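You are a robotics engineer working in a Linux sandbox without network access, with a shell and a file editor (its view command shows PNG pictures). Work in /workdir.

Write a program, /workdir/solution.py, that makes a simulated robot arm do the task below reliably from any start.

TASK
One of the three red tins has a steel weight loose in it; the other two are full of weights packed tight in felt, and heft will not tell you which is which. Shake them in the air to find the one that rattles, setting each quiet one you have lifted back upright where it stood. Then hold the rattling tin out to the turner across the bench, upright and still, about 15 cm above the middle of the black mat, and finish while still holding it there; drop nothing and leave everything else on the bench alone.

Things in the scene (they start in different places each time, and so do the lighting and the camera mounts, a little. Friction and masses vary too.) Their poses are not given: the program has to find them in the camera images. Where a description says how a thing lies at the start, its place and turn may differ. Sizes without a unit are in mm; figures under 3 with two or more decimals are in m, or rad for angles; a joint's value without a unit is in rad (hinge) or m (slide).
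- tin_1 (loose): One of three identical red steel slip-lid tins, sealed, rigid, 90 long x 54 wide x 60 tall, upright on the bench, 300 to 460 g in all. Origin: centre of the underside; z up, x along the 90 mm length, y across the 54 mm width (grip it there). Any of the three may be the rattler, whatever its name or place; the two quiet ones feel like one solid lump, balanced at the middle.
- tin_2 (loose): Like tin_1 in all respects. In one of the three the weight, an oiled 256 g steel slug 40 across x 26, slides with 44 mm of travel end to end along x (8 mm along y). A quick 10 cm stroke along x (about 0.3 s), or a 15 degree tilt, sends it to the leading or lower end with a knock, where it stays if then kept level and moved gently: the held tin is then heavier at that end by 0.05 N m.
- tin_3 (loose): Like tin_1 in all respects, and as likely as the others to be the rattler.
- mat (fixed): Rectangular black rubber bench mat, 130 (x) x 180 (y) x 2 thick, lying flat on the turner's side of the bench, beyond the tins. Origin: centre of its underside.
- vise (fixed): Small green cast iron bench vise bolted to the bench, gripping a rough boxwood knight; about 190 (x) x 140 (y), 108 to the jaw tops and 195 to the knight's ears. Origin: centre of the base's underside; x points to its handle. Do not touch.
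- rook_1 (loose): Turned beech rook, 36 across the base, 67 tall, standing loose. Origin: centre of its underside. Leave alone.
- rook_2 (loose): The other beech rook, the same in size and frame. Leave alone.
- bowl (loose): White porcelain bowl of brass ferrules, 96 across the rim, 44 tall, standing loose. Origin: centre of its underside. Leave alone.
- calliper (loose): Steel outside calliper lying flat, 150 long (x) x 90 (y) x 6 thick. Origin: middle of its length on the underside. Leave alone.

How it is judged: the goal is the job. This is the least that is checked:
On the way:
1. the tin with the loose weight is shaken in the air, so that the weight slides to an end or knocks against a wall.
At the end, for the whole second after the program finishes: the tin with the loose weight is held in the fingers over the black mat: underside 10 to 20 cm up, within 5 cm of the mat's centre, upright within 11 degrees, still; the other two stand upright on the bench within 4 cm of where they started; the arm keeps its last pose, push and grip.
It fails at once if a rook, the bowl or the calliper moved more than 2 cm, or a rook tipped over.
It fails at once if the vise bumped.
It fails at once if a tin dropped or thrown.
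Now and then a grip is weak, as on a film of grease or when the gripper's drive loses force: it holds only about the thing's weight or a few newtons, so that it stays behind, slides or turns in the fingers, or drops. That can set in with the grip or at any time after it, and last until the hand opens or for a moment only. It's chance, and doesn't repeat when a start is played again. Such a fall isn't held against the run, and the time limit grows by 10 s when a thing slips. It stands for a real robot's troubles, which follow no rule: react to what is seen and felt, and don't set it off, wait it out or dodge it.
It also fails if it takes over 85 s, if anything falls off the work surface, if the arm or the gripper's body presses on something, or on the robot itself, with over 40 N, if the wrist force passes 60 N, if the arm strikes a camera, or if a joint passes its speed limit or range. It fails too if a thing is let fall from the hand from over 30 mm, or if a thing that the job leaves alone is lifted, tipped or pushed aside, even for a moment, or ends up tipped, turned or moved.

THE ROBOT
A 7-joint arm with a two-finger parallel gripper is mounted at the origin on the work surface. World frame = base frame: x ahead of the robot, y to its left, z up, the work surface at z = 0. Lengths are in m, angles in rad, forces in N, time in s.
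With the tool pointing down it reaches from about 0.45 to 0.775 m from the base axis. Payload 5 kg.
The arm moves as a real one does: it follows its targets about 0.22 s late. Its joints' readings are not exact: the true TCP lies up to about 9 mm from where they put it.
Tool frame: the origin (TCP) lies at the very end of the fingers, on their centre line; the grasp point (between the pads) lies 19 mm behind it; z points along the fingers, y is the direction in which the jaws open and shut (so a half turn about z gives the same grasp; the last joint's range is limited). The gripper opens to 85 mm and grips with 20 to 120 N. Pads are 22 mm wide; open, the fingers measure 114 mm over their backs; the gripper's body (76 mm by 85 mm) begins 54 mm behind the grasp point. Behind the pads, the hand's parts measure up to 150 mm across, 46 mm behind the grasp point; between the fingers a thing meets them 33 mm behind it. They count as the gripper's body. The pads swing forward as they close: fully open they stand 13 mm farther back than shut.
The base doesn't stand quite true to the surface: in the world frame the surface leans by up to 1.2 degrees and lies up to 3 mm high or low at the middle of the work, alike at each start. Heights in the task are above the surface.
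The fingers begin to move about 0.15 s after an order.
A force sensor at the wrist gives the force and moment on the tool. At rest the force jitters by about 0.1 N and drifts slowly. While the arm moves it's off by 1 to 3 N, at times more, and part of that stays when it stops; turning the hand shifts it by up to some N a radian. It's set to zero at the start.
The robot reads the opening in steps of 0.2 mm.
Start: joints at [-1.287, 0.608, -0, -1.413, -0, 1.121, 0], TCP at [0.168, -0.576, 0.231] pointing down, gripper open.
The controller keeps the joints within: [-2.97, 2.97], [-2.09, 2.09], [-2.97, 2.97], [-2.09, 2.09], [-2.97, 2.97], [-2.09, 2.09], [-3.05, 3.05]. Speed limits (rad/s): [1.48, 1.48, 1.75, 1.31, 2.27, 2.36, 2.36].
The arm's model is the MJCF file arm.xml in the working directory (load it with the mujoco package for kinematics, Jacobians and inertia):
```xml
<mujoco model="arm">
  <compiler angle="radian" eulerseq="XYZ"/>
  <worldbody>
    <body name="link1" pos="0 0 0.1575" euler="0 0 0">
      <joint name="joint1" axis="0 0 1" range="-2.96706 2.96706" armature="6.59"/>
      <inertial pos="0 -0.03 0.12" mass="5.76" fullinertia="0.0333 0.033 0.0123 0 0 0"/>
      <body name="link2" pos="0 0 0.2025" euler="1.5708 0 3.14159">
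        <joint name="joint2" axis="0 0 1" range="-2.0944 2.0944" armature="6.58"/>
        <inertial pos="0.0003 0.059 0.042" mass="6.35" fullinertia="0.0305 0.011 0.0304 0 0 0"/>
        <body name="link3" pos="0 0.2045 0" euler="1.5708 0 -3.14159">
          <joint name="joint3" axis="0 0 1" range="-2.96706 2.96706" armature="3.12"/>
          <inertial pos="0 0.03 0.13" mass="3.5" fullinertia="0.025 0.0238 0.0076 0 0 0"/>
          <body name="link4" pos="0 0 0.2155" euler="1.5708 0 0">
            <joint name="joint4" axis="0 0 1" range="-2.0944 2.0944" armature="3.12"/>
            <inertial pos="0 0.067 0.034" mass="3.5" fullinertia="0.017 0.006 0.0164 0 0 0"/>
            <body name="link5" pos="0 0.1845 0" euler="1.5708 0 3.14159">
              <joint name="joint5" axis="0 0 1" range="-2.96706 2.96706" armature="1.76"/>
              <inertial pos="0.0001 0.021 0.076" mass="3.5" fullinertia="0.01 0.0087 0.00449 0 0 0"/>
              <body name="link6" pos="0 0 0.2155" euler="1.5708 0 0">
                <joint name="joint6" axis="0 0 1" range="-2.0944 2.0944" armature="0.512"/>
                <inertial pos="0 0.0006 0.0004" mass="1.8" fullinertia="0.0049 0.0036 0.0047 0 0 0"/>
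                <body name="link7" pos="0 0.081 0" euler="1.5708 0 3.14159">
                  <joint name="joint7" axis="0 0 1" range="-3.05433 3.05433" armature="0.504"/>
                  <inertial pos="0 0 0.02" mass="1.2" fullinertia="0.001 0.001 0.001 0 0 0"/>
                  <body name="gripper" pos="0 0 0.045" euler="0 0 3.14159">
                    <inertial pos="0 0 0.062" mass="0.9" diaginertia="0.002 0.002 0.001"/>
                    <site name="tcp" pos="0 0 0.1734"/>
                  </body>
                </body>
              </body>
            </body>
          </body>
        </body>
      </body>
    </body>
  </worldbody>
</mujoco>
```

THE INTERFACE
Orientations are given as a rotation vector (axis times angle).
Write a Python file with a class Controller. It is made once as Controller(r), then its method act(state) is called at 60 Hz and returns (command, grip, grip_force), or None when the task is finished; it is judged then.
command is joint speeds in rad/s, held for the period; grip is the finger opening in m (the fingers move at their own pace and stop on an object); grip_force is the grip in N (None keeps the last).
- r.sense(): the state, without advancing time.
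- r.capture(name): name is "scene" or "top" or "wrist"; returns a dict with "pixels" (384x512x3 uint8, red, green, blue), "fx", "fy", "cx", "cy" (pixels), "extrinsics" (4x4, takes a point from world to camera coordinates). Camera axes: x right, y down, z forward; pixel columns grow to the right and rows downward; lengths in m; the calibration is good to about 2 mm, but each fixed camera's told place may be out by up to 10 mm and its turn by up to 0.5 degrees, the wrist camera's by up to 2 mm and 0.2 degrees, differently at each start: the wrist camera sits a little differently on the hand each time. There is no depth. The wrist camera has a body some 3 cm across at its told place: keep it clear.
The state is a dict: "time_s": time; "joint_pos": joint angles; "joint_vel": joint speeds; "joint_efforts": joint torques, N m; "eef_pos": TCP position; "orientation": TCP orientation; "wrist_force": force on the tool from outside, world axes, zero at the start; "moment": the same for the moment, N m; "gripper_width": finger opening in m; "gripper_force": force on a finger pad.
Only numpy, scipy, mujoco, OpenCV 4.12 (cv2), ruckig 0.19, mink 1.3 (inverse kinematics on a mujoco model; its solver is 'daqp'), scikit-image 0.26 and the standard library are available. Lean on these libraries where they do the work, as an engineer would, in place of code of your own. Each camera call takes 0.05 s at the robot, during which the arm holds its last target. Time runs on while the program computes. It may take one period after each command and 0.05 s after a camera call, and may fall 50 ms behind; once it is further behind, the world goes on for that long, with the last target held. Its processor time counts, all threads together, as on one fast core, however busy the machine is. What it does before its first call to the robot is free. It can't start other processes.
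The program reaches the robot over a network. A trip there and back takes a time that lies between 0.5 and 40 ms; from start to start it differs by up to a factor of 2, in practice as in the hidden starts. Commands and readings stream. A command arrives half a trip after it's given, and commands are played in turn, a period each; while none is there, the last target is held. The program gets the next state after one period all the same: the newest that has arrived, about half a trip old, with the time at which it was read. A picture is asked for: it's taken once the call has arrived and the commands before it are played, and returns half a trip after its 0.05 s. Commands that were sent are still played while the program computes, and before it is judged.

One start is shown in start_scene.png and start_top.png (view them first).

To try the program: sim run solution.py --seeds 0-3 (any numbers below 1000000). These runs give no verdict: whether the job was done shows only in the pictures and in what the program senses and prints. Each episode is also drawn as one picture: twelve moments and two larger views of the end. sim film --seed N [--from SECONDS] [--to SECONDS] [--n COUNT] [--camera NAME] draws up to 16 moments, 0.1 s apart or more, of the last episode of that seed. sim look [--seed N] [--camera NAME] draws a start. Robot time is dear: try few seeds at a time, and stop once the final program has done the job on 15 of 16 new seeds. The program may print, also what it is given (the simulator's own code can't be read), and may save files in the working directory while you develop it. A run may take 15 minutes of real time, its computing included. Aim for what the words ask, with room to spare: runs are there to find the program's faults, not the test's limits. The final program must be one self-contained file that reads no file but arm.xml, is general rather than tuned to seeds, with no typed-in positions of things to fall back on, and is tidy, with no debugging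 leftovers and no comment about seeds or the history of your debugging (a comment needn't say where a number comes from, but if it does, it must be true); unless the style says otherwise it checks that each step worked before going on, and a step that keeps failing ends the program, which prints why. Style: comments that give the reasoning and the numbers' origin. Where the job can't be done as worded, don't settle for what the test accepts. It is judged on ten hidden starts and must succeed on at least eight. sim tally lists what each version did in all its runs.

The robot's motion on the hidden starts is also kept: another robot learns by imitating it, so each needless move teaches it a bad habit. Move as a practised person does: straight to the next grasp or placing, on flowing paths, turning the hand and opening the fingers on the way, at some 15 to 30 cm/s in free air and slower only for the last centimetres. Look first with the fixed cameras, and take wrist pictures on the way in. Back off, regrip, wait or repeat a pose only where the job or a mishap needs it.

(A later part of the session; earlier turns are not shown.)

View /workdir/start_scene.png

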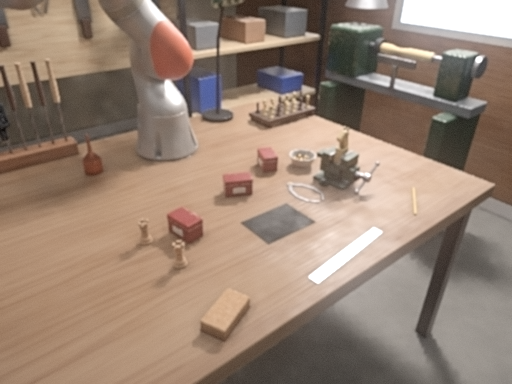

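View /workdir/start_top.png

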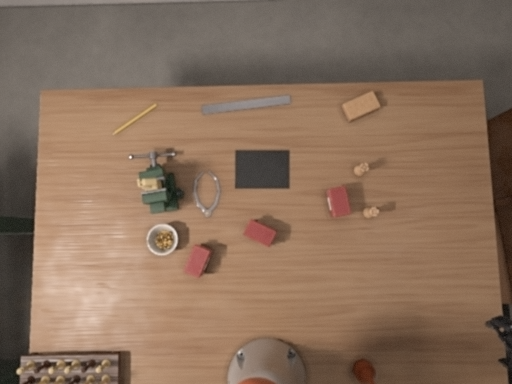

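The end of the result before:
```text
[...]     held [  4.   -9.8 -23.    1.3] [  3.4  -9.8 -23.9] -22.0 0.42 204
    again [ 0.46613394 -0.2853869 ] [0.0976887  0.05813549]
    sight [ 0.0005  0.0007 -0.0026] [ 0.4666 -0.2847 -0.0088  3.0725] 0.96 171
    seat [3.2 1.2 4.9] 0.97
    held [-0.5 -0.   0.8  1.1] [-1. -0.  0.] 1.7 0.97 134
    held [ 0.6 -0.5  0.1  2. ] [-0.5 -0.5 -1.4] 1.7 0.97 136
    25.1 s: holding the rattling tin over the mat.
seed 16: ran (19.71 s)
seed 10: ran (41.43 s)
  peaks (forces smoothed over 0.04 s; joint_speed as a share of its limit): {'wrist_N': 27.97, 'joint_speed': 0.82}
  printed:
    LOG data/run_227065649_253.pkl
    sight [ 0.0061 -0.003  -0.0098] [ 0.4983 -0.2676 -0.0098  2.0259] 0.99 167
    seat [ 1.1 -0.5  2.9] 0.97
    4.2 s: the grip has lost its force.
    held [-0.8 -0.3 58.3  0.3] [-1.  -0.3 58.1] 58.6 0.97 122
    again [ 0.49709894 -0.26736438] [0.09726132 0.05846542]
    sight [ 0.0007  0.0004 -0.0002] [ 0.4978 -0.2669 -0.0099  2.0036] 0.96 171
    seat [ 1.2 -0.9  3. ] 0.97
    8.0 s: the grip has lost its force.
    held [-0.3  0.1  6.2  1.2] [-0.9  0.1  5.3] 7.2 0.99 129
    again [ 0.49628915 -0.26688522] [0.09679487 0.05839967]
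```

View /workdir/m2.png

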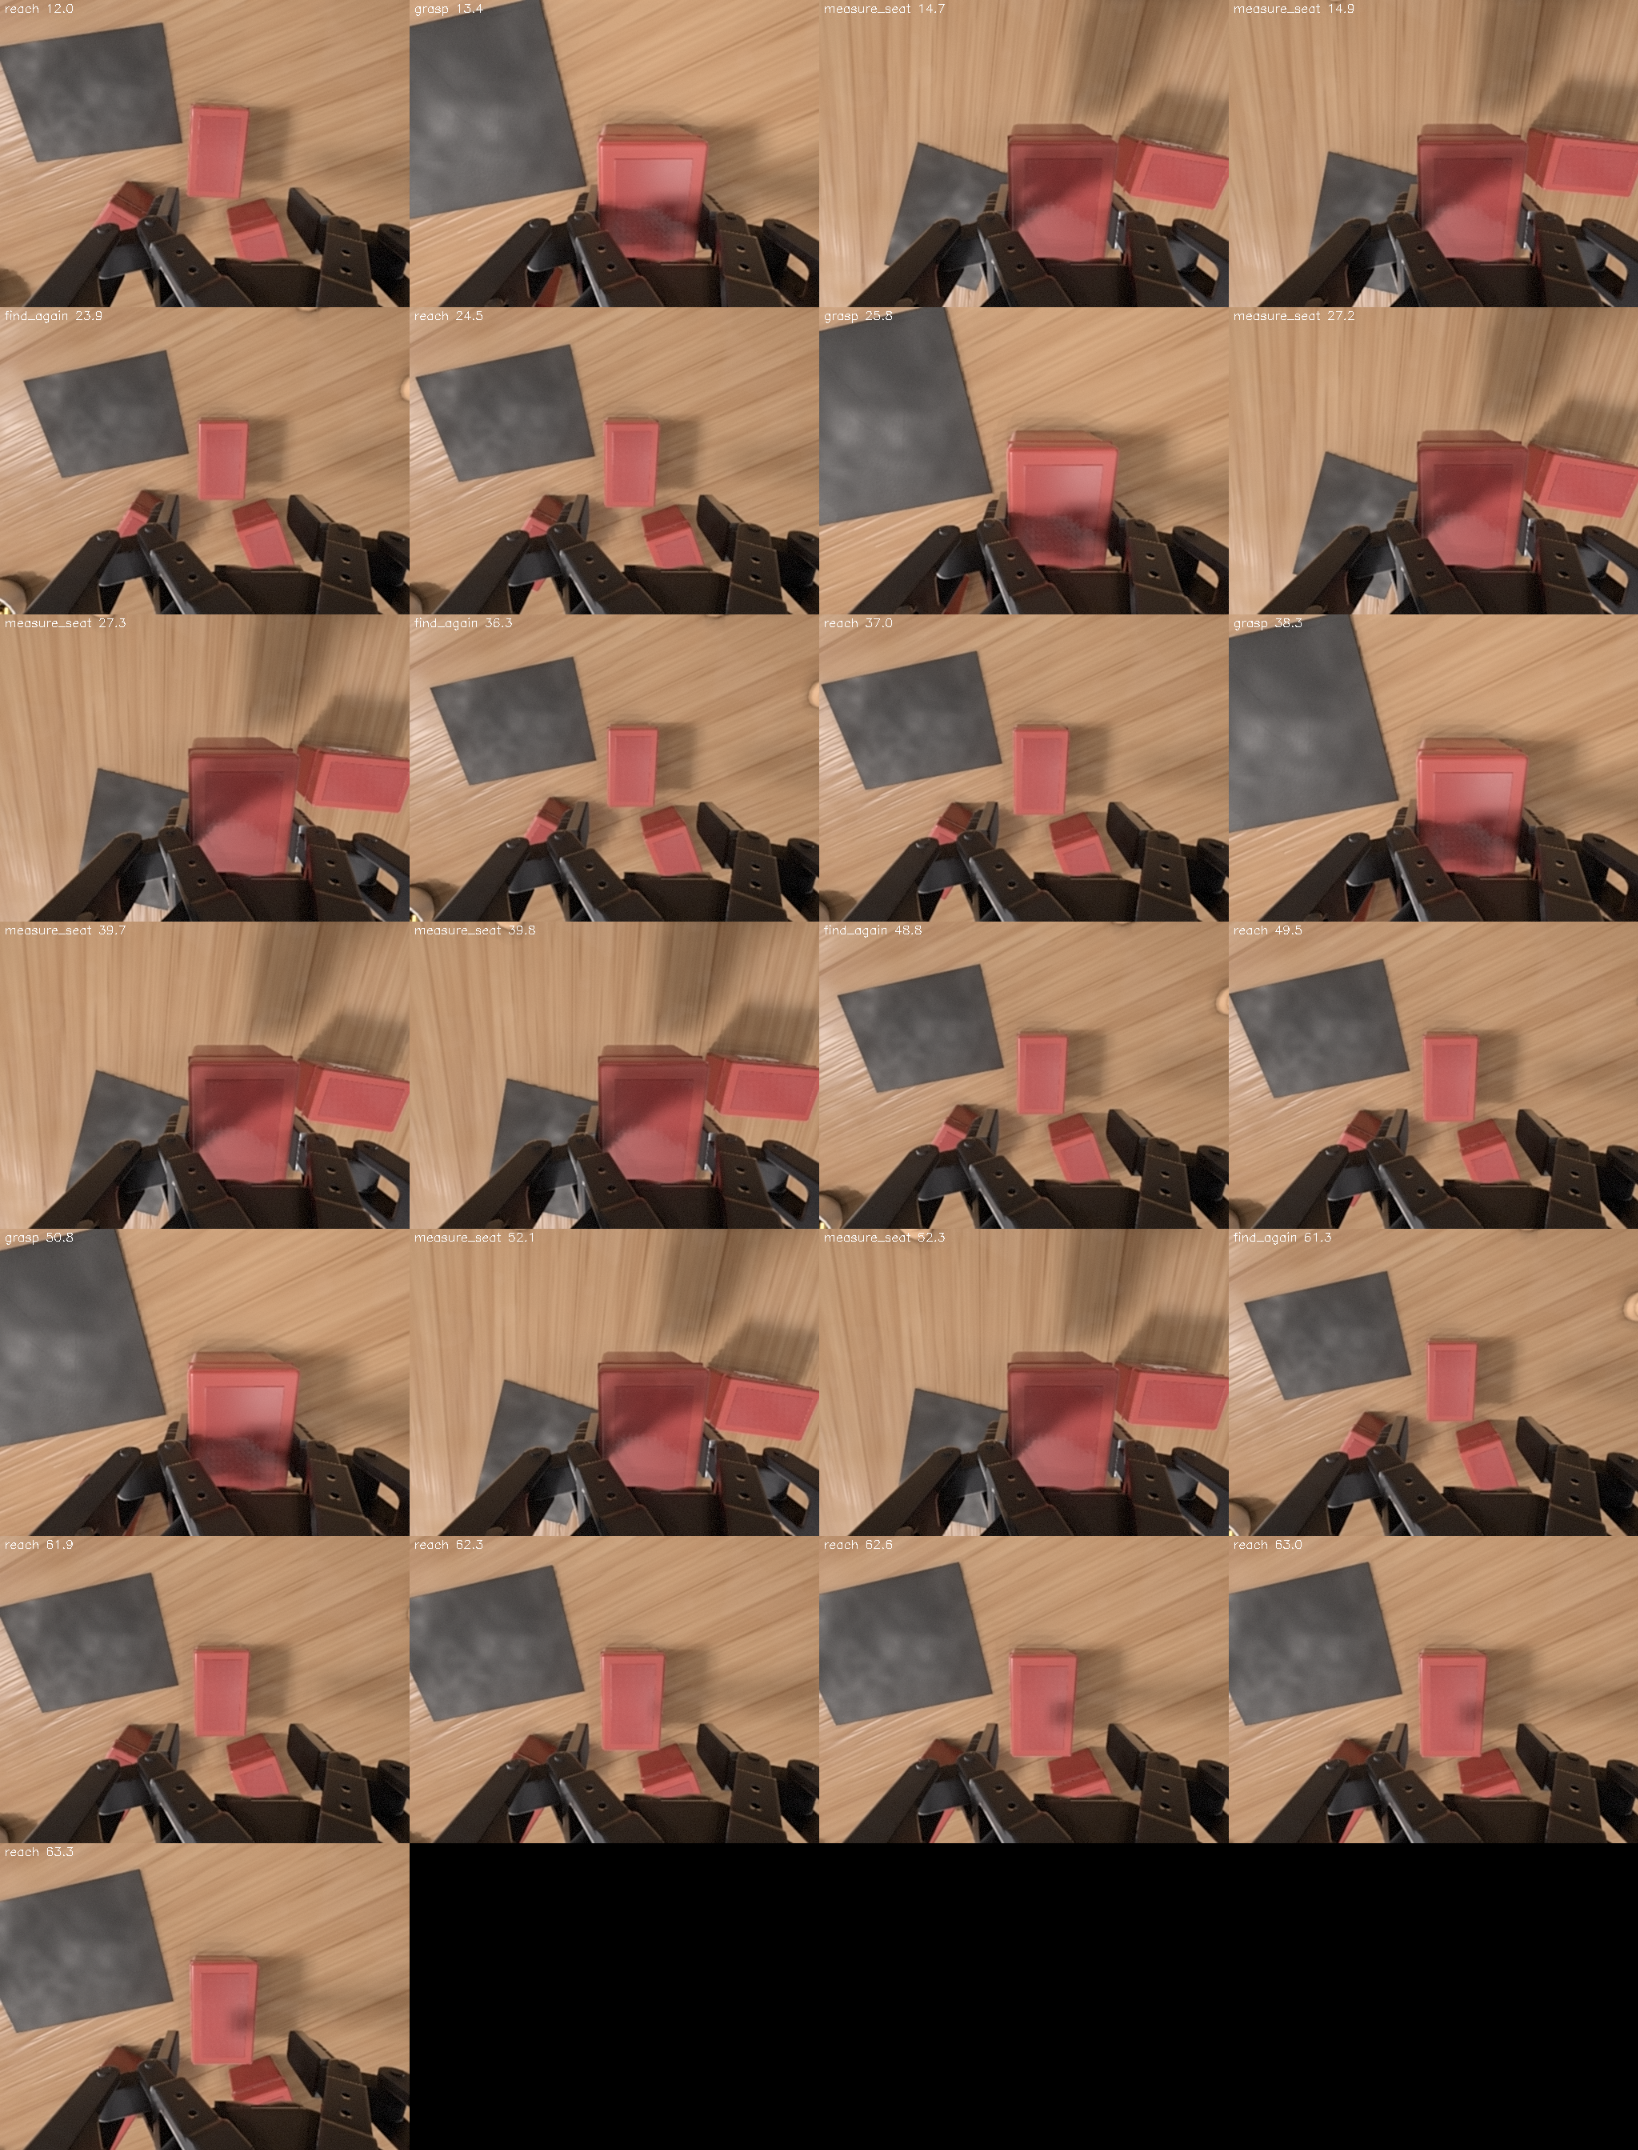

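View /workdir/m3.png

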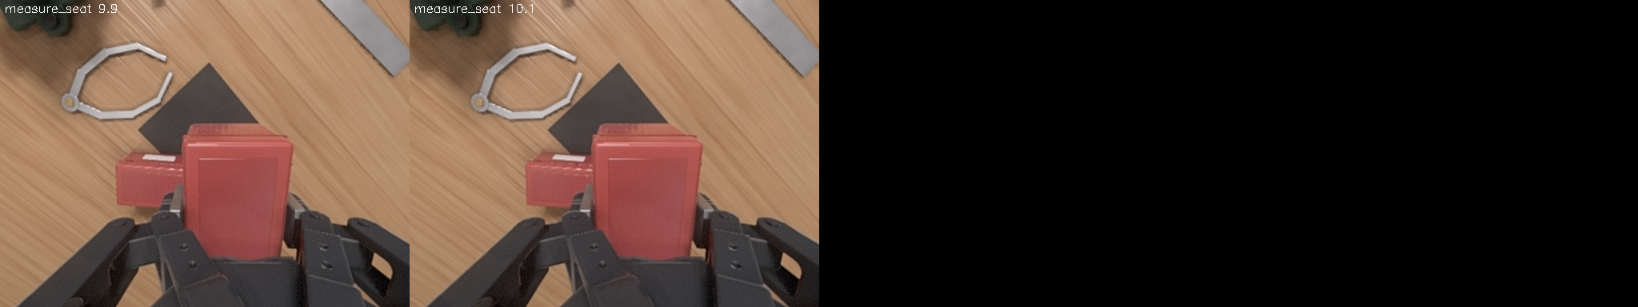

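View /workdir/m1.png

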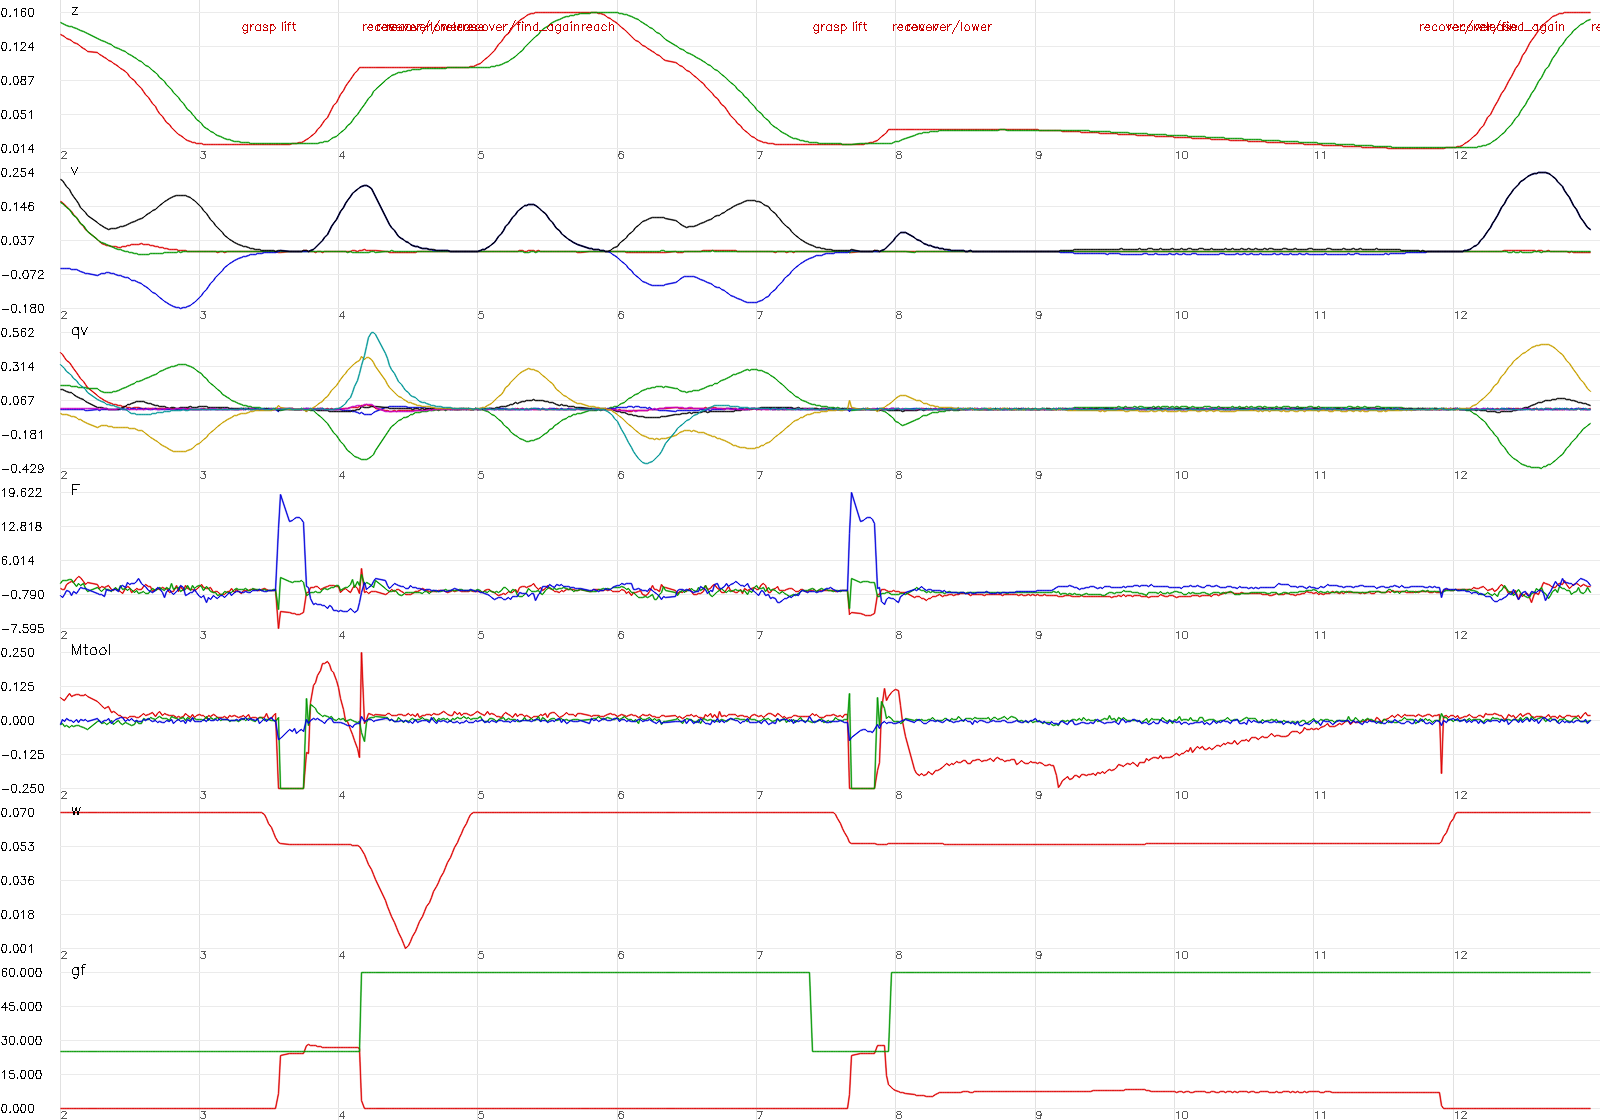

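```bash
cd /workdir; cat > solution.py <<'E'
"""Find the tin that rattles by shaking the tins in turn, and hold it out over the mat.

The top camera finds the tins, the mat and the vise; the wrist camera corrects each grasp on the
way in and afterwards shows whether the tin has slipped. A lifted tin is flicked along its length
to one side and then to the other. A loose weight stays at the end it was last sent to, so the
moment at the wrist differs after the two flicks; with a packed tin it does not.

Poses are (x, y, z, yaw, pitch). Those of tins refer to the underside and those of the hand to the
TCP. The job is written as generators that yield once per control period.
"""
from dataclasses import dataclass

import cv2
import mink
import mujoco
import numpy as np
from scipy.optimize import least_squares
from scipy.spatial.transform import Rotation

cv2.setNumThreads(1)  # Processor time counts over all threads.

# From the task sheet.
DT = 1 / 60
LAG = 0.22
JOINT_RANGE = np.array([2.97, 2.09, 2.97, 2.09, 2.97, 2.09, 3.05])
JOINT_SPEED = np.array([1.48, 1.48, 1.75, 1.31, 2.27, 2.36, 2.36])
TIN = np.array([0.090, 0.054, 0.060])
MAT = np.array([0.180, 0.130])
OFFER_HEIGHT = 0.15

# The tin's silhouette about its centre: a lid on a narrower body, sized by a fit to wrist pictures.
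CUBE = np.array([[x, y, z] for x in (-0.5, 0.5) for y in (-0.5, 0.5) for z in (-0.5, 0.5)])
LID = CUBE * (0.090, 0.054, 0.018) + (0, 0, 0.021)
BODY = CUBE * (0.088, 0.051, 0.058) - (0, 0, 0.001)

# Picture regions, read off the cameras' pictures.
BENCH = np.s_[96:288:4, 128:384:4]  # Top camera: mostly bare wood.
FINGERTIP_ROW = 230                 # Wrist camera: the fingers stay below this row.
FINGER_GAP = (225, 355, 290)        # Wrist camera: left, right and bottom of the open fingers' gap.
GRASP_PIXEL = (300, 260)            # Wrist camera: between the pads.

# Heights of the TCP above the bench.
GRASP_HEIGHT = 0.028  # The pads cover the tin's upper half; the wide knuckles stay above the 67 mm rooks.
HOVER_HEIGHT = 0.14   # Over the vise's jaws (108 mm); the wrist camera sees the whole lid.
LOOK_HEIGHT = 0.10    # No lower before the tin is sighted: 40 mm over the lid, for bench and arm errors.

# Heights of a shaken tin's underside; its leading end dips about 20 mm below them.
OVER_ROOKS = 0.095
OVER_VISE = 0.145

OPENING = 0.070     # 8 mm to spare on each side of a tin, and slim enough for a rook standing beside it.
GRIP = 25.0         # Five times the heaviest tin's weight. Closing harder presses the tin into the bench.
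RESCUE_GRIP = 60.0  # For a tin that has begun to slip.

SPEED = 0.27      # m/s in free air.
TURN_SPEED = 1.7  # rad/s, about 70 % of the last joint's limit.
RAMP = 0.4        # s to speed up or slow down.
CREEP = 0.0065    # m/s at touchdown. Contact measured some 50 N/mm and stopping takes 0.08 s: about 25 N.
TOUCH = 2.5       # N upward. A hanging tin reads -3 to -4.5 N, give or take 3 N in motion.

# The lag softens a level stroke to under 4 m/s^2, which barely moves the weight (its friction
# measured up to about 0.32). So the stroke also dips its leading end: 27 degrees is a slope of 0.5.
# The steeper dip is for second tries.
STROKE = 0.06
DIPS = np.radians([27, 35])

# End to end the weight changes the moment by 256 g x 44 mm = 0.11 N m. Quiet tins measured up to 0.02.
RATTLE_SHIFT = 0.07
QUIET_SHIFT = 0.045

TRIES = 5
UP, YAW = np.eye(5)[2:4]


class GiveUp(Exception):
    """A step keeps failing; the message says which."""


class Slip(Exception):
    """The tin is not, or no longer, held as it should be."""


def half_turn(angle):
    """The angle brought within +-90 degrees: tins and grasps repeat every half turn."""
    return (angle + np.pi / 2) % np.pi - np.pi / 2


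def turn_about(axis, angle):
    return cv2.Rodrigues(angle * np.eye(3)["xyz".index(axis)])[0]


def azimuth(point):
    return np.arctan2(point[1], point[0])


def distance(a, b):
    """Distance over the bench, heights aside."""
    return np.hypot(*(a[:2] - b[:2]))


def standing(pose):
    """(Rotation, centre) of an upright tin at this pose."""
    return turn_about("z", pose[3]), pose[:3] + (0, 0, TIN[2] / 2)


def placed(corners, placement):
    rotation, centre = placement
    return corners @ rotation.T + centre


# ---------------------------------------------------------------------------------- seeing

def project(view, points):
    p = points @ view["extrinsics"][:3, :3].T + view["extrinsics"][:3, 3]
    depth = np.maximum(p[:, 2:], 0.01)  # Points behind the camera go far out of the picture.
    return p[:, :2] / depth * (view["fx"], view["fy"]) + (view["cx"], view["cy"])


def back_project(view, pixels, height):
    """Where the pixels' rays meet the level plane at this height."""
    camera = np.linalg.inv(view["extrinsics"])
    xy = (np.asarray(pixels, float) - (view["cx"], view["cy"])) / (view["fx"], view["fy"])
    rays = np.c_[xy, np.ones(len(xy))] @ camera[:3, :3].T
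    return (camera[:3, 3] + rays * (height - camera[2, 3]) / rays[:, 2:])[:, :2]


def rectangle(points):
    """Centre, (length, width) and heading of the least rectangle round the points."""
    centre, (a, b), angle = cv2.minAreaRect(np.float32(points * 1000))
    return np.array(centre) / 1000, np.array([max(a, b), min(a, b)]) / 1000, np.radians(angle + 90 * (b > a))


def in_front(point):
    """Whether the point is in the work area; the workshop round it has red and green things too."""
    return 0.3 < np.hypot(*point[:2]) < 0.83 and abs(azimuth(point)) < 0.9


def channels(view):
    return cv2.split(cv2.GaussianBlur(view["pixels"], (3, 3), 0).astype(np.float32))


def outlines(mask, min_area, speck=3):
    mask = cv2.morphologyEx(mask.astype(np.uint8), cv2.MORPH_OPEN, np.ones((speck, speck), np.uint8))
    found, _ = cv2.findContours(mask, cv2.RETR_EXTERNAL, cv2.CHAIN_APPROX_NONE)
    return [c[:, 0] for c in found if cv2.contourArea(c) >= min_area]


def red_outlines(view, contrast, min_area):
    """Outlines of the things that are redder than the bench by this contrast.

    The measure is near 0 for wood, grey and black in any light, 0.12 or more for a lid, and as
    little as 0.05 for a tin's glossy wall that mirrors the bench. Each point is moved to where the
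    redness falls most steeply, so that the outline does not swell or shrink with the lighting.
    """
    r, g, b = channels(view)
    red = (r - 2 * g + b) / (r + g + b + 60)
    steps = np.arange(-4, 3.5, 0.5)
    found = []
    for outline in outlines(red > np.median(red[::6, ::6]) + contrast, min_area):
        tangent = np.roll(outline, -3, axis=0) - np.roll(outline, 3, axis=0)
        normal = tangent[:, ::-1] * (-1, 1) / np.maximum(np.linalg.norm(tangent, axis=1, keepdims=True), 1)
        across = np.float32(outline[:, None] + normal[:, None] * steps[:, None])
        fall = np.maximum(-np.diff(cv2.remap(red, across, None, cv2.INTER_LINEAR), axis=1), 1e-6) ** 2
        found.append(outline + normal * (fall @ (steps[:-1] + 0.25) / fall.sum(axis=1))[:, None])
    return found


def outside(view, points, corners):
    """How many pixels each point lies outside the silhouette of a box (negative: inside)."""
    corners = project(view, corners)
    hull = corners[cv2.convexHull(np.float32(corners), returnPoints=False)[:, 0]]
    edges = np.roll(hull, -1, axis=0) - hull
    normals = edges[:, ::-1] * (1, -1) / np.linalg.norm(edges, axis=1, keepdims=True)
    return (points @ normals.T - (hull * normals).sum(axis=1)).max(axis=1)


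def own_points(view, outline, others, fingers_open):
    """The part of a wrist outline that is not cut off by the hand or the frame, nor on another tin."""
    points = outline[::2]
    column, row = points.T
    left, right, bottom = FINGER_GAP
    keep = (row < FINGERTIP_ROW) | (fingers_open & (column > left) & (column < right) & (row < bottom))
    keep &= (row > 4) & (column > 4) & (column < view["pixels"].shape[1] - 5)
    for pose in others:  # Grown by 10 mm all round, for the error in their poses.
        keep &= outside(view, points, placed(CUBE * (TIN + 0.02), standing(pose))) > 0
    return points[keep]


def fit_tin(view, points, placement, guess):
    """Fit the tin's silhouette to outline points; placement(parameters) gives (rotation, centre).

    Returns the parameters and the share of the points that lie within 2 pixels of the fit.
    """
    def misfit(parameters):
        place = placement(parameters)
        pixels = np.minimum(*(outside(view, points, placed(box, place)) for box in (LID, BODY)))
        return np.r_[pixels, 20 * (parameters - guess)]  # What the points leave open stays at the guess.

    fit = least_squares(misfit, guess, loss="soft_l1", f_scale=0.7, x_scale="jac", ftol=2e-3, max_nfev=15)
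    return fit.x, np.mean(np.abs(fit.fun[:len(points)]) < 2)


def survey_tins(view):
    """Poses of the tin-shaped red things in a top picture, best match first."""
    found = []
    for outline in red_outlines(view, 0.07, 150):
        centre, size, yaw = rectangle(back_project(view, outline, TIN[2]))
        if in_front(centre) and np.abs(size - TIN[:2]).max() < 0.035:  # Visible walls add to the size.
            (x, y, yaw), match = fit_tin(view, outline, lambda p: standing(np.r_[p[:2], 0, p[2]]), np.r_[centre, yaw])
            found.append((match, np.array([x, y, 0, yaw, 0])))
    return [pose for _, pose in sorted(found, key=lambda f: -f[0])]


def survey_mat(view):
    """Centre of the mat in a top picture, or None.

    It is darker and greyer than the wood, whose shadows stay warm. Glare warms it too, so several
    thresholds are tried and the patch nearest its size wins. A tin standing on it takes a bite out
    of the patch but leaves the enclosing rectangle as it is.
    """
    r, g, b = channels(view)
    brightness = (r + g + b) / 3
    warmth = (r - b) / (brightness + 10)
    dark = (brightness < 0.85 * np.median(brightness[BENCH])) & (g < r + 6)  # Not the green vise.
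    best, best_misfit = None, 0.06
    for share in (0.35, 0.5, 0.65, 0.8):
        for outline in outlines(dark & (warmth < share * np.median(warmth[BENCH])), 800, speck=7):
            centre, size, _ = rectangle(back_project(view, outline, 0))
            misfit = np.abs(size - MAT).sum()
            if in_front(centre) and misfit < best_misfit:
                best, best_misfit = centre, misfit
    return best


def survey_vise(view):
    """Middle of the vise in a top picture, or None: the greenest patch of about 8 cm (25 pixels)."""
    r, g, b = channels(view)
    green = cv2.blur((2 * g - r - b) / (r + g + b + 30), (25, 25))
    rows, columns = 3 * np.array(np.nonzero(green[::3, ::3] > np.median(green[BENCH]) + 0.03))
    points = back_project(view, np.c_[columns, rows], 0.07)
    return next((points[i] for i in np.argsort(-green[rows, columns]) if in_front(points[i])), None)


def glimpse_tins(view, bench, others):
    """(Rough pose, outline points) of each tin but the others in a wrist picture, largest first."""
    found = [own_points(view, outline, others, True) for outline in red_outlines(view, 0.06, 500)]
    glimpses = []
    for points in sorted(found, key=len, reverse=True):
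        if len(points) > 30:
            centre, _, yaw = rectangle(back_project(view, points, bench + TIN[2]))
            glimpses.append((np.r_[centre, bench, yaw, 0], points))
    return glimpses


def sight_tin(view, expected, others):
    """Pose of the upright tin near the expected pose in a wrist picture, or None.

    The lid's known size gives its distance, and so the height of the bench as the arm reckons it.
    """
    for rough, points in glimpse_tins(view, expected[2], others):
        if distance(rough, expected) < 0.05:
            pose, match = fit_tin(view, points, standing, rough[:4])
            if match > 0.8 and abs(pose[2]) < 0.025:  # The sheet's bench and arm errors add up to less.
                return np.r_[pose[:3], expected[3] + half_turn(pose[3] - expected[3]), 0]
    return None


def held_points(view, others):
    """The visible outline of the tin between the fingers in a wrist picture, or None."""
    for outline in sorted(red_outlines(view, 0.035, 1500), key=len, reverse=True):
        points = own_points(view, outline, others, False)
        if cv2.pointPolygonTest(np.float32(outline), GRASP_PIXEL, True) > -20 and len(points) > 30:
            return points
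    return None


# ---------------------------------------------------------------------------------- moving

def progress(t, duration, ramp):
    """Share of a move done at time t: steady speed between two half-cosine ramps."""
    def run_up(t):
        t = max(t, 0.0)
        return t - ramp / 2 if t > ramp else (t - ramp / np.pi * np.sin(np.pi * t / ramp)) / 2

    return (run_up(t) - run_up(t - duration + ramp)) / (duration - ramp)


class Arm:
    """Turns moves of the hand into joint speeds.

    Moves that overlap in time add up, which rounds corners and lets corrections in without a stop.
    `goal` is where the hand will be once all of them are done, `target` where it is sent just now.
    """

    def __init__(self):
        model = mujoco.MjModel.from_xml_path("arm.xml")
        model.jnt_range[:] = np.c_[0.02 - JOINT_RANGE, JOINT_RANGE - 0.02]
        model.jnt_range[3, 1] = -0.3  # The elbow never straightens: that is a singularity.
        self.config = mink.Configuration(model)
        # Position outweighs orientation, so at the edge of its reach the hand leans a little instead
        # of falling short. The spare third joint rests at zero and helps out only in the flicks.
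        self.hand_task = mink.FrameTask("tcp", "site", position_cost=10.0, orientation_cost=0.5)
        elbow_task = mink.PostureTask(model, cost=[0, 0, 0.01, 0, 0, 0, 0])
        elbow_task.set_target(np.zeros(7))
        self.tasks = [self.hand_task, elbow_task]
        speeds = {f"joint{i + 1}": 0.85 * limit for i, limit in enumerate(JOINT_SPEED)}
        self.limits = [mink.ConfigurationLimit(model, gain=0.3), mink.VelocityLimit(model, speeds)]
        self.start_from(model.jnt_range.mean(axis=1))
        self.step()  # The solver's first call takes 0.6 s; make it before the clock runs.

    def start_from(self, joints):
        self.config.update(np.array(joints))
        tcp = self.config.get_transform_frame_to_world("tcp", "site").as_matrix()
        self.target = np.r_[tcp[:3, 3], azimuth(tcp[:3, 0]), 0]
        self.time = 0.0
        self.halt()

    def halt(self):
        self.moves = []
        self.goal = self.target.copy()

    def move(self, delta, duration=None, delay=0.0, ramp=RAMP):
        """Add a move and return the time until it ends."""
        if duration is None:
            duration = ramp + max(np.linalg.norm(delta[:3]) / SPEED, np.abs(delta[3:]).max() / TURN_SPEED, DT)
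        self.goal = self.goal + delta
        self.moves.append((delta, self.time + delay, duration, min(ramp, duration / 2)))
        return delay + duration

    def move_level(self, pose, **timing):
        return self.move((pose - self.goal) * (1 - UP), **timing)

    def move_height(self, height, **timing):
        return self.move((height - self.goal[2]) * UP, **timing)

    def step(self):
        self.time += DT
        self.moves = [m for m in self.moves if self.time < m[1] + m[2]]
        self.target = self.goal - sum(delta * (1 - progress(self.time - start, duration, ramp))
                                      for delta, start, duration, ramp in self.moves)
        rotation = mink.SO3.from_rpy_radians(np.pi, self.target[4], self.target[3])
        self.hand_task.set_target(mink.SE3.from_rotation_and_translation(rotation, self.target[:3]))
        speeds = mink.solve_ik(self.config, self.tasks, DT, "daqp", damping=1e-4, limits=self.limits)
        self.config.integrate_inplace(speeds, DT)
        return speeds


# ---------------------------------------------------------------------------------- the job

@dataclass
class Tin:
    pose: np.ndarray         # Where it stands, or last stood.
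    home: np.ndarray = None  # Where it stood when first gripped; until then only the top camera's pose is known.
    rattles: bool = None


@dataclass
class Shift:
    """How a held tin has moved since it was gripped."""
    along: float  # Its front end, which the wrist camera sees best, along the tin ...
    down: float   # ... and along the fingers.
    turn: float
    sag: float    # Its lowest corner, downward.


class Controller:
    def __init__(self, r):
        self.robot = r
        self.arm = Arm()
        self.state = r.sense()
        self.arm.start_from(self.state["joint_pos"])
        self.opening, self.grip_force = OPENING, GRIP
        self.tins, self.tin, self.mat, self.vise = [], None, None, None
        self.survey_error = np.zeros(5)  # Takes the top camera's poses to where the wrist camera finds them.
        self.holding = False
        self.seat = None                 # (Rotation, centre) of the tin in the tool frame, as gripped.
        self.hold_height = GRASP_HEIGHT  # The TCP above the tin's underside, as gripped.
        self.camera_on_hand = None       # The wrist camera's extrinsics for the tool frame.
        self.job = self.run()

    def act(self, state):
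        self.state = state
        try:
            next(self.job)
        except StopIteration:
            return None
        except GiveUp as reason:
            self.say(f"giving up: {reason}")
            return None
        return self.arm.step(), self.opening, self.grip_force

    def say(self, text):
        print(f"{self.state['time_s']:.1f} s: {text}")

    def run(self):
        self.survey()
        for dip in DIPS:  # Should all three seem quiet, go back along the row and shake harder.
            for self.tin in self.tins:
                self.tin.rattles = None
                yield from self.handle(dip)
                if self.tin.rattles:
                    self.say("holding the rattling tin over the mat")
                    return
            self.tins.reverse()
        raise GiveUp("none of the tins rattles")

    def survey(self):
        for _ in range(TRIES):
            view = self.robot.capture("top")
            poses, self.mat, self.vise = survey_tins(view), survey_mat(view), survey_vise(view)
            if len(poses) >= 3 and self.mat is not None and self.vise is not None:
                hand = azimuth(self.arm.goal)  # One sweep along the row, starting from the hand's side.
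                self.tins = [Tin(pose) for pose in sorted(poses[:3], key=lambda p: abs(azimuth(p) - hand))]
                return
        raise GiveUp("the top camera does not show three tins, the mat and the vise")

    def handle(self, dip):
        """Shake the current tin, then offer it or put it back; after a slip, grip it afresh."""
        tin = self.tin
        for _ in range(TRIES):
            yield from self.approach()
            if tin.rattles is False and distance(tin.pose, tin.home) < 0.015:
                return  # It slipped while being put back, but stands where it belongs.
            try:
                yield from self.grasp()
                shift = yield from self.lift()
                if tin.rattles is None:
                    shift = yield from self.shake(dip)
                yield from self.offer() if tin.rattles else self.put_back(shift)
                return
            except Slip as slip:
                self.say(slip)
                yield from self.rescue()
                yield from self.find_again()
        raise GiveUp("a tin slips every time it is gripped")

    # What is known and felt.

    def best_pose(self, tin):
        return tin.pose + self.survey_error if tin.home is None else tin.pose

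    def others(self):
        return [self.best_pose(tin) for tin in self.tins if tin is not self.tin]

    def gripping(self):
        """Whether there is a tin between the pads; empty fingers close on past its width."""
        return self.state["gripper_width"] > TIN[1] - 0.004

    def wait(self, seconds):
        """Let time pass, minding the grip if a tin is held."""
        for _ in range(round(seconds / DT)):
            yield
            if self.holding and (self.state["gripper_force"] < 0.4 * GRIP or not self.gripping()):
                raise Slip("the grip has gone slack")

    def measure_shift(self):
        """The held tin's Shift, or None if the wrist camera cannot make it out."""
        view = self.robot.capture("wrist")
        points = held_points(view, self.others())
        if points is None:
            return None
        rotation, centre = self.seat

        def placement(p):  # It can slide and turn between the pads; sideways only the pads' play.
            return turn_about("y", p[3]) @ rotation, centre + p[:3]

        moved, match = fit_tin(dict(view, extrinsics=self.camera_on_hand), points, placement, np.zeros(4))
        if match < 0.55 or abs(moved[1]) > 0.005:
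            return None
        before, after = placed(CUBE * TIN, self.seat), placed(CUBE * TIN, placement(moved))
        along, _, down = np.abs(after - before)[-1]
        return Shift(along, down, abs(moved[3]), after[:, 2].max() - before[:, 2].max())

    def check_seat(self):
        """Raise Slip if the tin has moved by more than the picture's errors (seen: 2 mm, 6 degrees)."""
        shift = self.measure_shift()
        if shift is None or max(shift.along, shift.down) > 0.006 or shift.turn > np.radians(8):
            raise Slip("the tin has shifted in the fingers")
        return shift

    # Picking up.

    def nearest_grasp(self, pose):
        """The pose with whichever of its two yaws is nearer the hand's and leaves joint 7 some room."""
        yaw = self.arm.goal[3] + half_turn(pose[3] - self.arm.goal[3])
        twist = yaw - azimuth(pose)
        if abs(twist) > 2.4:
            yaw -= np.pi * np.sign(twist)
        return np.r_[pose[:3], yaw, 0]

    def travel(self, goal):
        """Send the empty hand to a pose in the air; returns the time that takes."""
        arm = self.arm
        if arm.goal[2] > goal[2] - 0.05:
            return arm.move(goal - arm.goal)
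        # From down among the things, go straight up until the fingertips are over them.
        return max(arm.move_height(goal[2]), arm.move_level(goal, delay=0.35))

    def approach(self):
        """Swing in over the tin and sight it with the wrist camera while already coming down."""
        tin = self.tin
        expected = self.nearest_grasp(self.best_pose(tin))
        arrival = self.travel(expected + HOVER_HEIGHT * UP)
        self.arm.move_height(expected[2] + LOOK_HEIGHT, duration=0.8, delay=arrival - 0.35)
        yield from self.wait(arrival + 0.05)
        for _ in range(TRIES):
            seen = sight_tin(self.robot.capture("wrist"), expected, self.others())
            if seen is not None:
                break
            yield from self.wait(0.3)
        else:
            raise GiveUp("the wrist camera does not show an upright tin where one should be")
        if tin.home is None:
            self.survey_error = (seen - tin.pose) * (1, 1, 1, 0, 0)
            tin.home = seen
        tin.pose = seen

    def grasp(self):
        arm, tin = self.arm, self.tin
        aligned = arm.move_level(tin.pose, ramp=0.25, duration=0.3 + distance(tin.pose, arm.goal) / 0.15)
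        down = arm.move_height(tin.pose[2] + GRASP_HEIGHT, duration=0.8, delay=aligned - 0.3)
        yield from self.wait(down + 0.2)  # A hand still sinking as it grips drives the tin into the bench.
        self.opening, self.grip_force = 0.0, GRIP
        for _ in range(round(1.0 / DT)):
            yield
            if self.state["gripper_force"] > 0.7 * GRIP:
                break
        else:
            raise Slip("the grip does not take")
        if abs(self.state["gripper_width"] - TIN[1]) > 0.004:
            raise Slip("the fingers have not closed on the tin's sides")
        self.note_seat()
        self.holding = True

    def note_seat(self):
        """Record how the tin sits in the hand while it still stands on the bench."""
        view = self.robot.capture("wrist")
        points = held_points(view, self.others())
        if points is None:
            raise Slip("no tin is seen between the fingers")
        hand = np.eye(4)
        hand[:3, :3] = Rotation.from_rotvec(self.state["orientation"]).as_matrix()
        hand[:3, 3] = self.state["eef_pos"]
        yaw = azimuth(hand[:3, 0])
        place, _ = fit_tin(view, points, lambda p: standing(np.r_[p, yaw]), self.tin.pose[:3])
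        rotation, centre = standing(np.r_[place, yaw])
        self.seat = hand[:3, :3].T @ rotation, hand[:3, :3].T @ (centre - hand[:3, 3])
        self.camera_on_hand = view["extrinsics"] @ hand
        self.tin.pose[2] = place[2]  # This close-up gives the bench's height best.
        self.hold_height = hand[2, 3] - place[2]

    def lift(self):
        """Lift the tin clear and, if it is yet to be shaken, bring it into position for that."""
        arm, tin = self.arm, self.tin
        gap = distance(tin.pose, self.vise)
        done = arm.move((OVER_VISE if gap < 0.24 else OVER_ROOKS) * UP)
        if tin.rattles is None:
            # Shake it over its own place, but 20 cm or more from the vise and where the wrist has
            # room to swing. Turn it to within 15 degrees of crosswise: the base joint swings the
            # hand about twice as fast as the elbow can push it out.
            spot = tin.pose[:2] + (tin.pose[:2] - self.vise) / gap * max(0.2 - gap, 0)
            spot *= np.clip(np.hypot(*spot), 0.45, 0.68) / np.hypot(*spot)
            skew = half_turn(azimuth(spot) + np.pi / 2 - arm.goal[3])
            turned = arm.move((skew - np.clip(skew, -0.25, 0.25)) * YAW, delay=0.25)
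            done = max(done, turned, arm.move_level(np.r_[spot, arm.goal[2:]], delay=0.45))
        yield from self.wait(done)
        return self.check_seat()

    # Shaking.

    def shake(self, dip):
        for dip in (dip, DIPS[-1], DIPS[-1]):
            change = (yield from self.flick(-1, dip)) - (yield from self.flick(1, dip))
            shift = self.check_seat()  # A tin sliding in the fingers would change the moment as well.
            self.say(f"shaking shifts the moment by {change:.3f} N m")
            if change > RATTLE_SHIFT or abs(change) < QUIET_SHIFT:
                self.tin.rattles = bool(change > RATTLE_SHIFT)
                return shift
        raise GiveUp("shaking gives no clear answer")

    def flick(self, side, dip):
        """Stroke out with the leading end dipping, come back level, and feel the moment.

        Both flicks end in the same pose, so the sensor's offsets drop out of their difference.
        """
        yaw = self.arm.goal[3]
        stroke = side * np.r_[STROKE * np.cos(yaw), STROKE * np.sin(yaw), 0, 0, dip]
        duration = 0.95 * dip  # About as quick as the joints' speed limits allow.
        self.arm.move(stroke, duration, ramp=0.1)
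        back = self.arm.move(-stroke, duration, delay=duration + 0.08, ramp=0.15)
        yield from self.wait(back + 0.35)  # Until the lagging hand is at rest.
        moments = []
        for _ in range(8):
            yield from self.wait(DT)
            moments.append(np.dot(self.state["moment"], (np.sin(yaw), -np.cos(yaw), 0)))
        if np.std(moments) > 0.03:  # At rest the reading jitters by about 0.005 N m.
            raise Slip("the tin does not sit still in the fingers")
        return np.mean(moments)

    # Offering and putting back.

    def offer(self):
        arm = self.arm
        place = np.r_[self.mat, OFFER_HEIGHT + self.hold_height, arm.goal[3], 0] + self.survey_error
        yield from self.wait(arm.move(place - arm.goal) + 2 * LAG)
        self.check_seat()
        yield from self.wait(0.1)
        if distance(np.array(self.state["eef_pos"]), place) > 0.01:
            raise GiveUp("the hand does not reach the middle of the mat")

    def put_back(self, shift):
        tin = self.tin
        # The height of its home is exact if this is the grip that lifted it from there.
        margin = 0.003 + 1.5 * shift.down + 0.003 * (tin.pose is not tin.home)
        tin.pose = self.nearest_grasp(tin.home)
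        touched = yield from self.lower(margin)
        early = self.state["eef_pos"][2] - self.hold_height - tin.pose[2]
        yield from self.release()
        if not touched or early > 0.01:
            raise Slip("the tin did not meet the bench where it should")

    def bring_over(self, margin):
        """Head for the tin's pose, down to the margin above it; returns the time that takes."""
        arm, pose = self.arm, self.tin.pose
        # A turn may finish on the way down, but a sideways move has to end above the other things.
        overlap = 0.3 if distance(pose, arm.goal) > 0.008 else 0.65
        level = arm.move_level(pose)
        drop = arm.goal[2] - (pose[2] + self.hold_height + margin)
        if drop < 0:
            return level
        return max(level, arm.move(-drop * UP, duration=0.8, delay=max(level - overlap, 0)))

    def lower(self, margin):
        """Set the tin down at its pose, creeping over the last margin; returns whether it touched."""
        near = self.bring_over(margin)
        rest = self.arm.goal[2] - (self.tin.pose[2] + self.hold_height - 0.005)
        end = self.arm.move(-rest * UP, duration=rest / CREEP + 0.1, delay=near + 0.1, ramp=0.1)
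        touched = False
        for _ in range(round((end + LAG) / DT)):
            yield from self.wait(DT)
            touched = self.state["wrist_force"][2] > TOUCH
            if touched or not self.gripping():
                break
        self.brake()
        return touched

    def brake(self):
        """Stop, taking back the part of a descent that the lagging arm has yet to make."""
        self.arm.halt()
        self.arm.move_height(max(self.arm.goal[2], self.state["eef_pos"][2] + 0.0003), duration=DT)

    def release(self):
        self.holding, self.opening = False, OPENING
        for _ in range(round(1.5 / DT)):
            yield
            if self.state["gripper_width"] > TIN[1] + 0.004:
                return
        raise GiveUp("the fingers do not open")

    # Mishaps.

    def rescue(self):
        """After a slip, get the tin, if it is still in the fingers, onto the bench where it last stood."""
        held, self.holding = self.holding, False
        self.brake()
        if held:
            self.grip_force = RESCUE_GRIP
            yield from self.wait(0.05)
            worst = 0.05  # About the most it can hang out of the fingers.
            for _ in range(round((self.bring_over(worst) + 0.1) / DT)):
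                if not self.gripping():
                    self.brake()
                    break
                yield
            else:
                shift = self.measure_shift()
                clearance = self.state["eef_pos"][2] - self.hold_height - self.tin.pose[2]
                if shift is None:
                    yield from self.lower(worst)
                elif clearance - shift.sag > 0.004:  # Otherwise it has stayed behind on the bench.
                    yield from self.lower(0.006 + 1.2 * max(shift.sag, 0))
        yield from self.release()

    def find_again(self):
        """Look for the tin under the hand and, failing that, with the top camera."""
        arm, tin = self.arm, self.tin
        yield from self.wait(self.travel(np.r_[arm.goal[:2], tin.pose[2] + 0.17, arm.goal[3], 0]) + 0.1)
        found = [pose for pose, _ in glimpse_tins(self.robot.capture("wrist"), tin.pose[2], self.others())]
        if not found:
            # The arm hides the bench under it from the top camera: swing it aside, away from the vise.
            aside = -0.9 * np.sign(azimuth(self.vise))
            goal = np.r_[0.55 * np.cos(aside), 0.55 * np.sin(aside), arm.goal[2], aside, 0]
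            yield from self.wait(self.travel(self.nearest_grasp(goal)) + LAG)
            found = [pose + self.survey_error for pose in survey_tins(self.robot.capture("top"))]
            found = [pose for pose in found if min(distance(pose, other) for other in self.others()) > 0.04]
        if not found:
            raise GiveUp("a tin that slipped is nowhere to be seen")
        tin.pose = found[0]
E
cat >> devtail.py <<'E'
_fit=fit_tin
def fit_tin(view,points,placement,guess):
    import sys
    x,m=_fit(view,points,placement,guess); n=sys._getframe(1).f_code.co_name
    if n!='survey_tins': print('fit',n,np.round((x-guess)*1000,1),round(m,2),len(points))
    return x,m
E
python t1.py | awk '{print $1,$4,$5,$6}' | paste - - - - - -; ./go.sh 13,15,116,133
```

```text
3 [0.525 0.34 ]	3 -0.03 ] [0.678	3 -0.048] [0.624 0.261]	3 -0.076] [0.599 0.391]	3 [0.572 0.395] [0.455	3 [0.693 0.211] [0.42
3 -0.046] [0.514 0.295]	3 -0.125] [0.621 0.318]	3 -0.131] [0.532 0.381]	3 [0.683 0.266] [0.443	3 -0.046] [0.521 0.385]	3 -0.072] [0.528 0.421]
3 [0.523 0.378] [0.45	3 -0.02 ] [0.567	3 -0.004] [0.513 0.305]	3 -0.099] [0.568 0.315]	3 -0.097] [0.65 0.299]	3 -0.12 ] [0.578
3 -0.139] [0.613 0.298]	3 [0.632 0.317] [0.499	3 -0.093] [0.668 0.216]	3 -0.117] [0.678 0.281]	3 -0.093] [0.641 0.344]	3 [0.54 0.297] [0.445
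3 -0.059] [0.577 0.388]	3 -0.14 ] [0.532	3 -0.105] [0.64 0.243]	3 [0.632 0.371] [0.467	3 -0.133] [0.659 0.244]	3 -0.133] [0.64 0.216]
3 -0.118] [0.595 0.316]	3 -0.038] [0.668 0.235]	3 -0.033] [0.576 0.297]	3 -0.049] [0.532 0.378]	3 -0.095] [0.613 0.325]	3 -0.099] [0.549 0.324]
3 -0.094] [0.604 0.279]	3 -0.078] [0.576 0.297]	3 -0.06] [0.614 0.362]	3 -0.013] [0.568 0.397]	3 -0.12 ] [0.55	3 -0.025] [0.658 0.216]
3 -0.065] [0.568 0.37	3 -0.021] [0.578 0.416]	3 -0.078] [0.612 0.216]	3 -0.039] [0.667 0.189]	3 -0.066] [0.623 0.325]	3 -0.019] [0.514 0.432]
seed 13: ran (29.87 s)
  peaks (forces smoothed over 0.04 s; joint_speed as a share of its limit): {'wrist_N': 27.58, 'joint_speed': 0.82}
  printed:
    LOG data/run_227421380_120.pkl
    fit sight_tin [-4.2 -0.3 -7.7  1. ] 1.0 168
    fit note_seat [ 1.9 -1.2  3.2] 0.95 131
    fit measure_shift [-0.2  0.1  1.3 18.7] 0.97 110
    fit measure_shift [-0.5  0.1  1.4 28.7] 1.0 104
    8.1 s: shaking shifts the moment by 0.006 N m
    fit sight_tin [ 0.2  0.2  4.3 -8.5] 1.0 167
    fit note_seat [ 0.5 -1.4  2. ] 0.92 129
    fit measure_shift [-0.8  0.4  5.3 18.5] 0.99 93
    fit measure_shift [-0.8  0.3  5.6 19.4] 0.98 93
    17.7 s: shaking shifts the moment by 0.014 N m
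    fit sight_tin [ -2.3   3.4  -0.2 -16.6] 0.93 177
    fit note_seat [-1.1 -0.4  0.9] 0.94 126
    fit measure_shift [-1.1  0.2  1.1 -8.4] 0.84 124
    fit measure_shift [-0.6  0.1  1.6  5. ] 0.87 127
    26.9 s: shaking shifts the moment by 0.121 N m
    fit measure_shift [-0.2 -0.   2.  25.2] 0.97 129
    28.6 s: holding the rattling tin over the mat
seed 15: ran (11.28 s)
  peaks (forces smoothed over 0.04 s; joint_speed as a share of its limit): {'wrist_N': 11.45, 'joint_speed': 0.79}
  printed:
    LOG data/run_227421408_231.pkl
    fit sight_tin [-2.1 -0.2 -6.2 -0.9] 1.0 171
    fit note_seat [0.9 1.3 2.3] 0.91 127
    fit measure_shift [-0.6  0.1  1.7 25.5] 1.0 128
    fit measure_shift [-0.2  0.   1.8 34. ] 0.99 129
    7.7 s: shaking shifts the moment by 0.128 N m
    fit measure_shift [ 0.5 -1.  -0.1 54.5] 0.98 105
    10.0 s: holding the rattling tin over the mat
seed 116: ran (10.8 s)
  peaks (forces smoothed over 0.04 s; joint_speed as a share of its limit): {'wrist_N': 9.21, 'joint_speed': 0.78}
  printed:
    LOG data/run_227421163_255.pkl
    fit sight_tin [-1.  -0.5 -4.8  1. ] 1.0 173
    fit note_seat [-0.2  0.7  0.2] 0.9 126
    fit measure_shift [-0.7  0.1  1.7 33.3] 0.99 125
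    fit measure_shift [-0.3  0.1  1.8 39.1] 1.0 126
    7.8 s: shaking shifts the moment by 0.122 N m
    fit measure_shift [ 0.8 -0.2  1.4 50.8] 0.97 128
    9.5 s: holding the rattling tin over the mat
seed 133: ran (59.68 s)
  peaks (forces smoothed over 0.04 s; joint_speed as a share of its limit): {'wrist_N': 25.24, 'joint_speed': 0.82}
  printed:
    LOG data/run_227421294_184.pkl
    fit sight_tin [ -4.6  -0.8 -10.3   2.7] 1.0 168
    fit note_seat [3.3 0.  5.5] 0.89 134
    fit measure_shift [-0.9  0.1  1.5 29.8] 0.99 134
    fit measure_shift [-0.9  0.1  1.6 32.2] 0.99 135
    7.8 s: shaking shifts the moment by 0.009 N m
    fit sight_tin [-0.8  2.6  3.9 -0.1] 0.98 175
    fit note_seat [-0.4 -0.4  1.4] 0.94 130
    fit measure_shift [ -1.1  -0.   -0.3 -16.9] 0.82 129
    fit measure_shift [ -1.1  -0.   -0.4 -21.2] 0.8 130
    17.0 s: shaking shifts the moment by 0.009 N m
    fit sight_tin [-0.1  0.5  3.1  0.1] 0.89 178
    fit note_seat [-0.  -1.   3.1] 0.94 130
    fit measure_shift [-5.5 -2.5 33.5 12.1] 0.88 88
    23.0 s: the tin has shifted in the fingers
    fit measure_shift [-0.7 -0.1  1.  21.2] 0.95 128
    fit sight_tin [-1.5  2.3 -3.1  0.6] 0.93 168
    fit note_seat [-0.1 -1.   3.2] 0.93 131
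    fit measure_shift [-6.1 -2.7 36.7  8.5] 0.81 88
    31.2 s: the tin has shifted in the fingers
    fit measure_shift [-0.8 -0.1  1.1 21.1] 0.93 130
    fit sight_tin [-1.5  2.3 -3.2 -0.6] 0.89 168
    fit note_seat [-0.  -1.   3.2] 0.93 131
    fit measure_shift [-5.9 -2.8 39.8 10.7] 0.79 90
    39.3 s: the tin has shifted in the fingers
    fit measure_shift [-0.6 -0.1  3.  22.5] 0.95 128
    fit sight_tin [-1.4  2.2 -3.   2.3] 0.88 169
    fit note_seat [-0.1 -0.9  3. ] 0.93 130
    46.5 s: the grip has gone slack
    fit measure_shift [-0.4 -0.1  2.7 23.2] 0.97 129
    fit sight_tin [-1.3  2.2 -2.9 -0.4] 0.87 169
    fit note_seat [-0.1 -0.9  2.9] 0.94 130
    fit measure_shift [-6.1 -2.6 35.5  6.4] 0.78 88
    53.3 s: the tin has shifted in the fingers
    fit measure_shift [-0.8 -0.1  1.  19.6] 0.94 127
    58.3 s: giving up: a tin slips every time it is gripped
seed 13 drawn, picture: /workdir/pics/film_40_13.png
seed 15 drawn, picture: /workdir/pics/film_40_15.png
seed 116 drawn, picture: /workdir/pics/film_40_116.png
seed 133 drawn, picture: /workdir/pics/film_40_133.png
4 run
```

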